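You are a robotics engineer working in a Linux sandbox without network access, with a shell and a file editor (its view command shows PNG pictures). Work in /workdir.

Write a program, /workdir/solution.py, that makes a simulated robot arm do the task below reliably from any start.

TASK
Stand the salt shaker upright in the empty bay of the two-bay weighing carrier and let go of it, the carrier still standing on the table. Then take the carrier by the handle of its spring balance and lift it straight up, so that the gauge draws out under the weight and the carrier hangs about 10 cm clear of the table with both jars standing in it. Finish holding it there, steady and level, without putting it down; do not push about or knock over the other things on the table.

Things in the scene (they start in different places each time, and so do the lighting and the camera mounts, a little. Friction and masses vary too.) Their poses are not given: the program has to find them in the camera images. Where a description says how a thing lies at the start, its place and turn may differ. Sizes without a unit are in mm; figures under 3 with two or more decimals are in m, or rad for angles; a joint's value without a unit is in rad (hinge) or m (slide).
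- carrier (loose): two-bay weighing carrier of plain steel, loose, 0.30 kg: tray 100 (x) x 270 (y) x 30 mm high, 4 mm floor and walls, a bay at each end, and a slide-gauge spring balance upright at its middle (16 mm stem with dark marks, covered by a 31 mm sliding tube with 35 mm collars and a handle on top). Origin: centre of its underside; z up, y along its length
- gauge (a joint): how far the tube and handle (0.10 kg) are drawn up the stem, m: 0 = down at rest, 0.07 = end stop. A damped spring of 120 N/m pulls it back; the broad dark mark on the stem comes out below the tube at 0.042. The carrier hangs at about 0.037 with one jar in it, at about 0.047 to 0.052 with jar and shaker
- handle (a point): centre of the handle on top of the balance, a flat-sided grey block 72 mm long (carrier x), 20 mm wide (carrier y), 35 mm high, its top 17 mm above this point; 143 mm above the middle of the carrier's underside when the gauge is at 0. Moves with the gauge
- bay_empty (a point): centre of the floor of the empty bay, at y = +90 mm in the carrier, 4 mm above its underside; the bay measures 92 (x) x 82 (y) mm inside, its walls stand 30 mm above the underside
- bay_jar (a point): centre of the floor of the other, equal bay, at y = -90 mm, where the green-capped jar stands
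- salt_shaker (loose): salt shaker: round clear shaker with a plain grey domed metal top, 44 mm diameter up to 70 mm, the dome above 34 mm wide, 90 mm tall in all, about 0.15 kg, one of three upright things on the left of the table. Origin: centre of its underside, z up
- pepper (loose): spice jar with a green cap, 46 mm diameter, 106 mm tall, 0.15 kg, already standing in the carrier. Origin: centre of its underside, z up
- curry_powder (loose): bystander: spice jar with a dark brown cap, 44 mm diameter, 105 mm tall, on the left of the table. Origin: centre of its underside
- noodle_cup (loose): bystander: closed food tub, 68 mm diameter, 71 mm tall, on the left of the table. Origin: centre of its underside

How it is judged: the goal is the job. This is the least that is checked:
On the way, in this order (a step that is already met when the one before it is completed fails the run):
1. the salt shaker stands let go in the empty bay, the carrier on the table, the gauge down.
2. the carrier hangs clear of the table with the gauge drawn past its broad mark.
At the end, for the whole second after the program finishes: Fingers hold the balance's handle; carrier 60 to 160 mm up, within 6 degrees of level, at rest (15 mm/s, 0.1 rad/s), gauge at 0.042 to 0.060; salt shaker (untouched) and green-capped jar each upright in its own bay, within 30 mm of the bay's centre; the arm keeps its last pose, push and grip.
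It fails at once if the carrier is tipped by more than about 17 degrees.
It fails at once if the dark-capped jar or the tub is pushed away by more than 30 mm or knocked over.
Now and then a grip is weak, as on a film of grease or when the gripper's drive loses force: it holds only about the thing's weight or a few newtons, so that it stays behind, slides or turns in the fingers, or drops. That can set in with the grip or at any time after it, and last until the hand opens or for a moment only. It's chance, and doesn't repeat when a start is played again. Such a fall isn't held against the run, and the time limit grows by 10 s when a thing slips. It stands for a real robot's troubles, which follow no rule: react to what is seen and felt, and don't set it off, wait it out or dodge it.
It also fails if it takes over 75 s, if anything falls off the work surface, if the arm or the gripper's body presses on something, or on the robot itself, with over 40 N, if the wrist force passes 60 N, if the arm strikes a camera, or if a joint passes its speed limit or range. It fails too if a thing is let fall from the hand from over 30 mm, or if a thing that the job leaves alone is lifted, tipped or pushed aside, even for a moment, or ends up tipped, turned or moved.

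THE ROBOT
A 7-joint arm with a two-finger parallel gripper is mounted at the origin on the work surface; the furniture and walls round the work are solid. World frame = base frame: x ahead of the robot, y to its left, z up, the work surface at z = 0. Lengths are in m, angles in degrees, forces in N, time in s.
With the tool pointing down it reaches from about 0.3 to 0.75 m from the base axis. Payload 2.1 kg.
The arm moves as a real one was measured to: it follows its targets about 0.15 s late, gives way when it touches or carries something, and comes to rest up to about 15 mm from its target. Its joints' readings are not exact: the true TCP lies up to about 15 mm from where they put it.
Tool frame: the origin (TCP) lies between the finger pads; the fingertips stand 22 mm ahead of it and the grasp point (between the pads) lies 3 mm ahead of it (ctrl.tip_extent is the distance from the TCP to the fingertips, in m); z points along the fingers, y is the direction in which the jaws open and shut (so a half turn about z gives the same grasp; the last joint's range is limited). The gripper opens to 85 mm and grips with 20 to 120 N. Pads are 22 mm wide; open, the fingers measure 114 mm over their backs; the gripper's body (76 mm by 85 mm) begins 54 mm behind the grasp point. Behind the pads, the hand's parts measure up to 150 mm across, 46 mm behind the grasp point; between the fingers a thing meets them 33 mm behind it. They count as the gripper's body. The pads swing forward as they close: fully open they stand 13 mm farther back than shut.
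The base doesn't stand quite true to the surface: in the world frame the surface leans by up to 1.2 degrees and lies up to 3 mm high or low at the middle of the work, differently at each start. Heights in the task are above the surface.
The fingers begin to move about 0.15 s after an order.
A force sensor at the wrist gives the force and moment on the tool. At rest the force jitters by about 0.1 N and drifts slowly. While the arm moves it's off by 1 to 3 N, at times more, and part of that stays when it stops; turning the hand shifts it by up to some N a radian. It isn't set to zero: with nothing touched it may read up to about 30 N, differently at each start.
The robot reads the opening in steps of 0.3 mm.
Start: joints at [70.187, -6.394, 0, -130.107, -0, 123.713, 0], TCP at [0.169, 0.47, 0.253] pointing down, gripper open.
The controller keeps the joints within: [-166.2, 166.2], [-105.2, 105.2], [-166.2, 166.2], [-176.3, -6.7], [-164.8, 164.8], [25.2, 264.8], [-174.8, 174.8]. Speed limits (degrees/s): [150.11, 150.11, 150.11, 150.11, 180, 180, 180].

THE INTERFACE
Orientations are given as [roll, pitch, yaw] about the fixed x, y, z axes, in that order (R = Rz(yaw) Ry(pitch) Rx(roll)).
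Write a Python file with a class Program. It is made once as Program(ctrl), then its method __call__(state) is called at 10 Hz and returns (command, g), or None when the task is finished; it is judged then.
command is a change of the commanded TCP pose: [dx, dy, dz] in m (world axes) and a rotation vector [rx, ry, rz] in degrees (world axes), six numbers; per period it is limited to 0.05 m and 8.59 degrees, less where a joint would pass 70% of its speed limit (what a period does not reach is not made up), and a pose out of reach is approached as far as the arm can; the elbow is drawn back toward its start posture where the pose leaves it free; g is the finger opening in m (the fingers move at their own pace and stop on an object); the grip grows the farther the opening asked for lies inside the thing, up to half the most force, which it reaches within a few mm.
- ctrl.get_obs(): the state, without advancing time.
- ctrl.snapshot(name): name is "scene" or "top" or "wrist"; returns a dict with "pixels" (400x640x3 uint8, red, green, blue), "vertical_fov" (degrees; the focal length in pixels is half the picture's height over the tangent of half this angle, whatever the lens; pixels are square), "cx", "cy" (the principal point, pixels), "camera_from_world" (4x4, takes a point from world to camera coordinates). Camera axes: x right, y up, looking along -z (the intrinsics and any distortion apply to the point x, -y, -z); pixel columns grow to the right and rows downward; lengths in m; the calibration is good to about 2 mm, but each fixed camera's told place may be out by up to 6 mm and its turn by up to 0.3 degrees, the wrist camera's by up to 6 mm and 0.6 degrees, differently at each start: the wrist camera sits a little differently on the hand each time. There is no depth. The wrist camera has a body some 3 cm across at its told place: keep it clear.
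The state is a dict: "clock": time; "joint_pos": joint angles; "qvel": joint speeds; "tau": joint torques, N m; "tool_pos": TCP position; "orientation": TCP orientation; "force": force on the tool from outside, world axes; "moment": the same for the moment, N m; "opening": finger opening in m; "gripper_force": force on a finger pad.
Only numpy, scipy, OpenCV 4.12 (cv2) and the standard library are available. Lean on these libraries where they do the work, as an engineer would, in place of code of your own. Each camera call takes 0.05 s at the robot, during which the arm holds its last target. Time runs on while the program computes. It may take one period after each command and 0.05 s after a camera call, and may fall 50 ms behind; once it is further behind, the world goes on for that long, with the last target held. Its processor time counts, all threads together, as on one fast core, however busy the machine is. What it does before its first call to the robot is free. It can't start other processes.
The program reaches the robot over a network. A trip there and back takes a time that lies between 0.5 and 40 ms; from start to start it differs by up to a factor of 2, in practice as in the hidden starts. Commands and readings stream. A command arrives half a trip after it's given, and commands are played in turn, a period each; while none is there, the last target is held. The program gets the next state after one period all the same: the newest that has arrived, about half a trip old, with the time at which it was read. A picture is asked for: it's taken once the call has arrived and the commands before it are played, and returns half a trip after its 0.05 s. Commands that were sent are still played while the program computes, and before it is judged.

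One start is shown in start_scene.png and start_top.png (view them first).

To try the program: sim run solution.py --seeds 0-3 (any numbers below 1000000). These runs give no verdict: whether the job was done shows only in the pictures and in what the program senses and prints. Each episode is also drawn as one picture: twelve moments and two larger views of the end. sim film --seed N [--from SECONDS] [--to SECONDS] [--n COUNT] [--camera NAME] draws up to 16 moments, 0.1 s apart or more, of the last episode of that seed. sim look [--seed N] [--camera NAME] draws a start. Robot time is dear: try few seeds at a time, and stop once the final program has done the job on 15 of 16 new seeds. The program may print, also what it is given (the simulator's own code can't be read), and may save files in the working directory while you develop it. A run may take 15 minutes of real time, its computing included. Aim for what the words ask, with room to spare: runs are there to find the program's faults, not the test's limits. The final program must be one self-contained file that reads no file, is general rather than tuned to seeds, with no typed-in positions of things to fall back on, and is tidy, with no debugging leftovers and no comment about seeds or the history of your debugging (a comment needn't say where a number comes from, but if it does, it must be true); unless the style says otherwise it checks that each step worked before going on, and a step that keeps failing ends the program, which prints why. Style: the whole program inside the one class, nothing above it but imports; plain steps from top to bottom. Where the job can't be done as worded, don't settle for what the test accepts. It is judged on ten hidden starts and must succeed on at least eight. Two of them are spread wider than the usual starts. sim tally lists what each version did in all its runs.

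View /workdir/start_scene.png

View /workdir/start_top.png

```bash
cd /workdir; ls -la; sim --help; sim run --help; sim look --help; sim film --help; nproc; python3 -V
```

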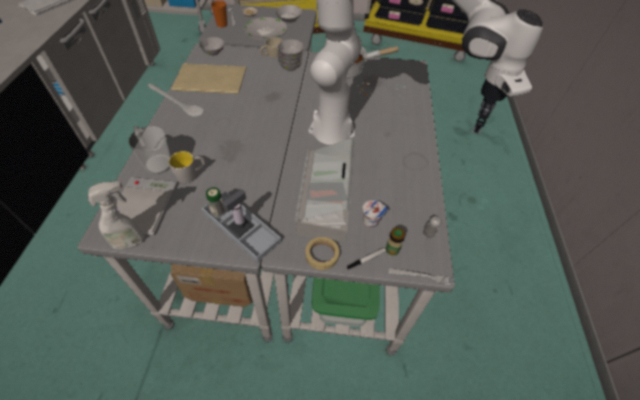

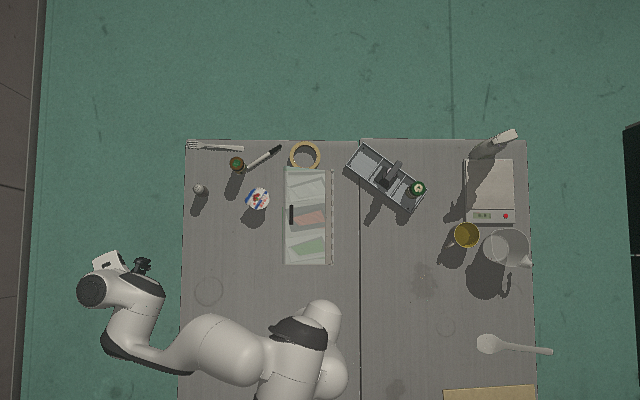

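```text
total 684
drwxr-xr-x  3 agent agent   4096 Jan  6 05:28 .
drwxr-xr-x 23 root  root    4096 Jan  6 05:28 ..
drwxr-xr-x  2 agent agent   4096 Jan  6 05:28 pics
-rw-r--r--  1 agent agent 295163 Jan  1  1970 start_scene.png
-rw-r--r--  1 agent agent 385821 Jan  1  1970 start_top.png
usage: sim [-h] {run,look,film,tally} ...

positional arguments:
  {run,look,film,tally}

options:
  -h, --help            show this help message and exit
usage: sim run [-h] [--seeds SEEDS] [--film] program

positional arguments:
  program

options:
  -h, --help     show this help message and exit
  --seeds SEEDS
  --film
usage: sim look [-h] [--seed SEED] [--camera CAMERA]

options:
  -h, --help       show this help message and exit
  --seed SEED
  --camera CAMERA
usage: sim film [-h] [--seed SEED] [--from START] [--to STOP] [--n N]
                [--camera CAMERA]

options:
  -h, --help       show this help message and exit
  --seed SEED
  --from START
  --to STOP
  --n N
  --camera CAMERA
4
Python 3.13.15
```

```bash
cd /workdir; for s in 0 1 2 3 4 5; do sim look --seed $s --camera top; done; sim look --seed 0 --camera wrist; sim look --seed 1; ls pics
```

```text
picture: /workdir/pics/look_1.png
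picture: /workdir/pics/look_2.png
picture: /workdir/pics/look_3.png
picture: /workdir/pics/look_4.png
picture: /workdir/pics/look_5.png
picture: /workdir/pics/look_6.png
picture: /workdir/pics/look_7.png
picture: /workdir/pics/look_8.png
look_1.png
look_2.png
look_3.png
look_4.png
look_5.png
look_6.png
look_7.png
look_8.png
```

```bash
cd /workdir; python3 -c "
import cv2,numpy as np
ims=[cv2.imread(f'pics/look_{i}.png') for i in range(1,9)]
print([i.shape for i in ims])
c=[cv2.resize(i[100:320,150:570],None,fx=2,fy=2,interpolation=cv2.INTER_CUBIC) for i in ims[:6]]
cv2.imwrite('m.png',np.vstack([np.hstack(c[i:i+2]) for i in (0,2,4)]))
cv2.imwrite('m2.png',np.hstack(ims[6:]))
"
```

View /workdir/m.png

View /workdir/m2.png

```text
[(400, 640, 3), (400, 640, 3), (400, 640, 3), (400, 640, 3), (400, 640, 3), (400, 640, 3), (400, 640, 3), (400, 640, 3)]
```

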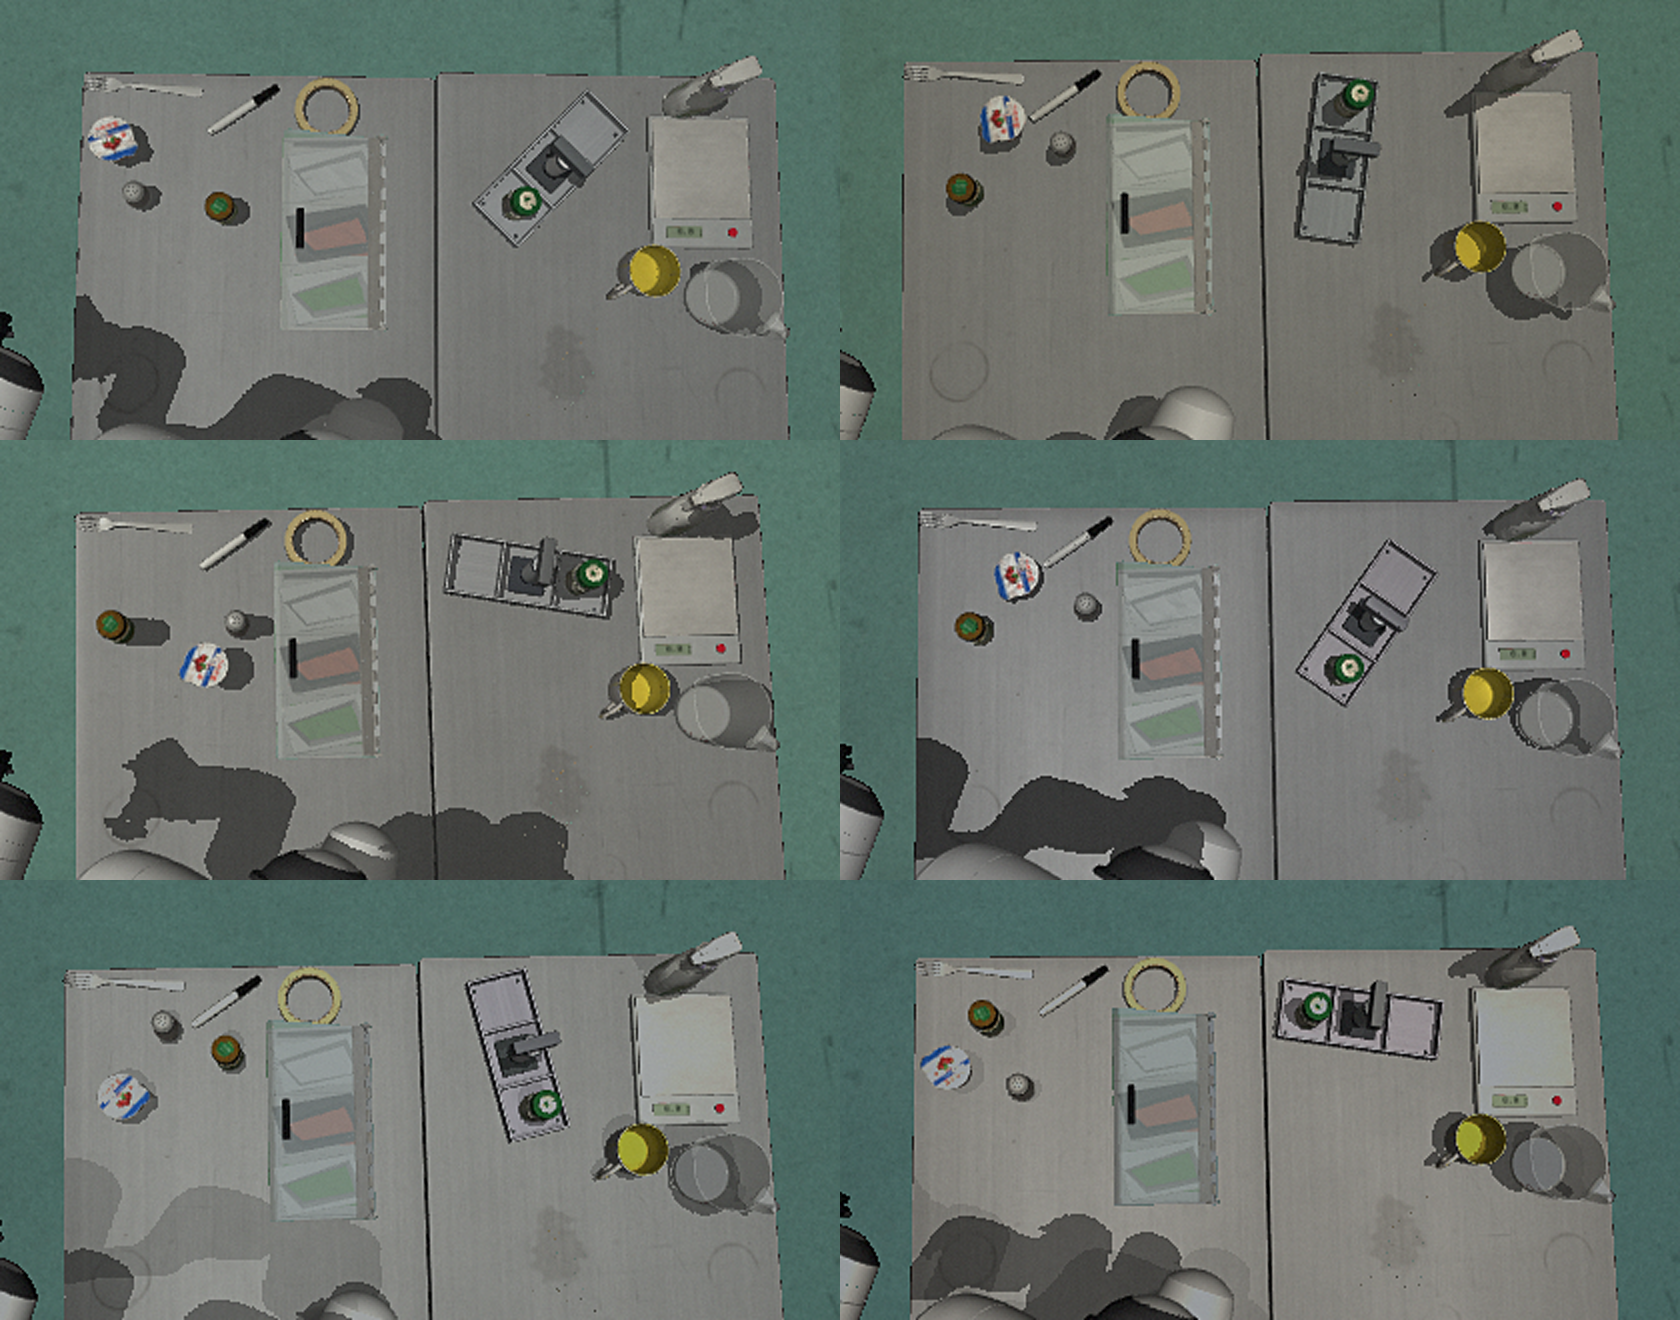

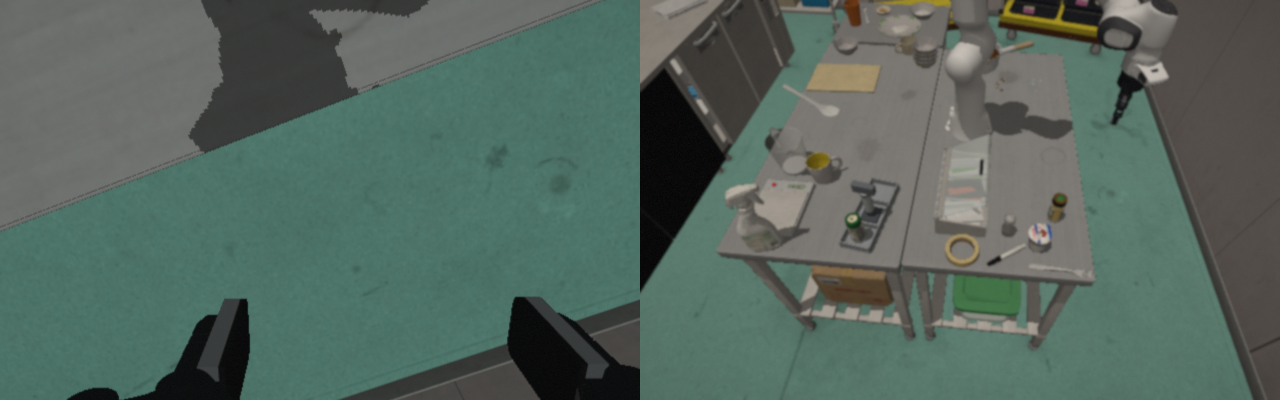

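```bash
cd /workdir; mkdir -p d; cat > probe0.py <<'E'
import numpy as np, pickle, os, sys
np.set_printoptions(precision=4,suppress=True,linewidth=160)
class Program:
    def __init__(s,ctrl):
        s.c=ctrl
        print([a for a in dir(ctrl) if not a.startswith('_')], ctrl.tip_extent)
    def __call__(s,st):
        print(st)
        d={'st':st}
        for n in ('top','scene','wrist'):
            d[n]=s.c.snapshot(n); print(n,{k:v for k,v in d[n].items() if k!='pixels'}); print(np.linalg.inv(d[n]['camera_from_world']))
        pickle.dump(d,open('d/p0.pkl','wb'))
        return None
E
sim run probe0.py --seeds 0
```

```text
seed 0: ran (1.5 s)
  peaks (forces smoothed over 0.04 s; joint_speed as a share of its limit): {'wrist_N': 0.05, 'joint_speed': 0.0}
  printed:
    ['PlanningError', 'get_obs', 'snapshot', 'tip_extent'] 0.022
    {'clock': 0.0, 'joint_pos': array([  70.1872,   -6.0898,    0.0012, -130.0686,   -0.    ,  123.7212,    0.0003]), 'qvel': array([-0.055 , -0.0232, -0.0578, -0.0165,  0.0128,  0.0799,  0.0288]), 'tau': array([ -0.1636, -28.3267,  -0.2171,  23.4398,   0.6536,   2.538 ,  -0.0428]), 'tool_pos': array([0.1694, 0.4703, 0.251 ]), 'orientation': array([179.9999,   0.2577,  70.1882]), 'force': array([ 2.5691,  4.8361, -8.0939]), 'moment': array([ 0.1168, -0.1585, -0.0595]), 'gripper_force': 0.0, 'opening': 0.085428}
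    top {'vertical_fov': 42.27393453243067, 'cx': 325.52020994397316, 'cy': 193.40782740885518, 'camera_from_world': array([[ 0.0027, -0.9993,  0.0381, -0.0257],
           [ 0.9941,  0.0069,  0.1086, -0.4348],
           [-0.1087,  0.0376,  0.9934, -1.6491],
           [ 0.    ,  0.    ,  0.    ,  1.    ]])}
    [[ 0.0027  0.9941 -0.1087  0.253 ]
     [-0.9993  0.0069  0.0376  0.0393]
     [ 0.0381  0.1086  0.9934  1.6863]
     [ 0.      0.      0.      1.    ]]
    scene {'vertical_fov': 56.117486851457826, 'cx': 312.1432727656496, 'cy': 198.90377774077615, 'camera_from_world': array([[-0.0832,  0.9965, -0.0006,  0.0793],
           [-0.7721, -0.0641,  0.6322,  0.2302],
           [ 0.63  ,  0.053 ,  0.7748, -1.4923],
           [ 0.    ,  0.    ,  0.    ,  1.    ]])}
    [[-0.0832 -0.7721  0.63    1.1245]
     [ 0.9965 -0.0641  0.053   0.0148]
     [-0.0006  0.6322  0.7748  1.0107]
     [ 0.      0.      0.      1.    ]]
    wrist {'vertical_fov': 48.62792934048104, 'cx': 317.6453676195556, 'cy': 208.0625942276187, 'camera_from_world': array([[-0.9409,  0.3387, -0.0001,  0.018 ],
           [-0.3242, -0.9009, -0.2887,  0.5151],
           [-0.0978, -0.2716,  0.9574, -0.2337],
           [ 0.    ,  0.    ,  0.    ,  1.    ]])}
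    [[-0.9409 -0.3242 -0.0978  0.1611]
     [ 0.3387 -0.9009 -0.2716  0.3945]
     [-0.0001 -0.2887  0.9574  0.3725]
     [ 0.      0.      0.      1.    ]]
1 run
```

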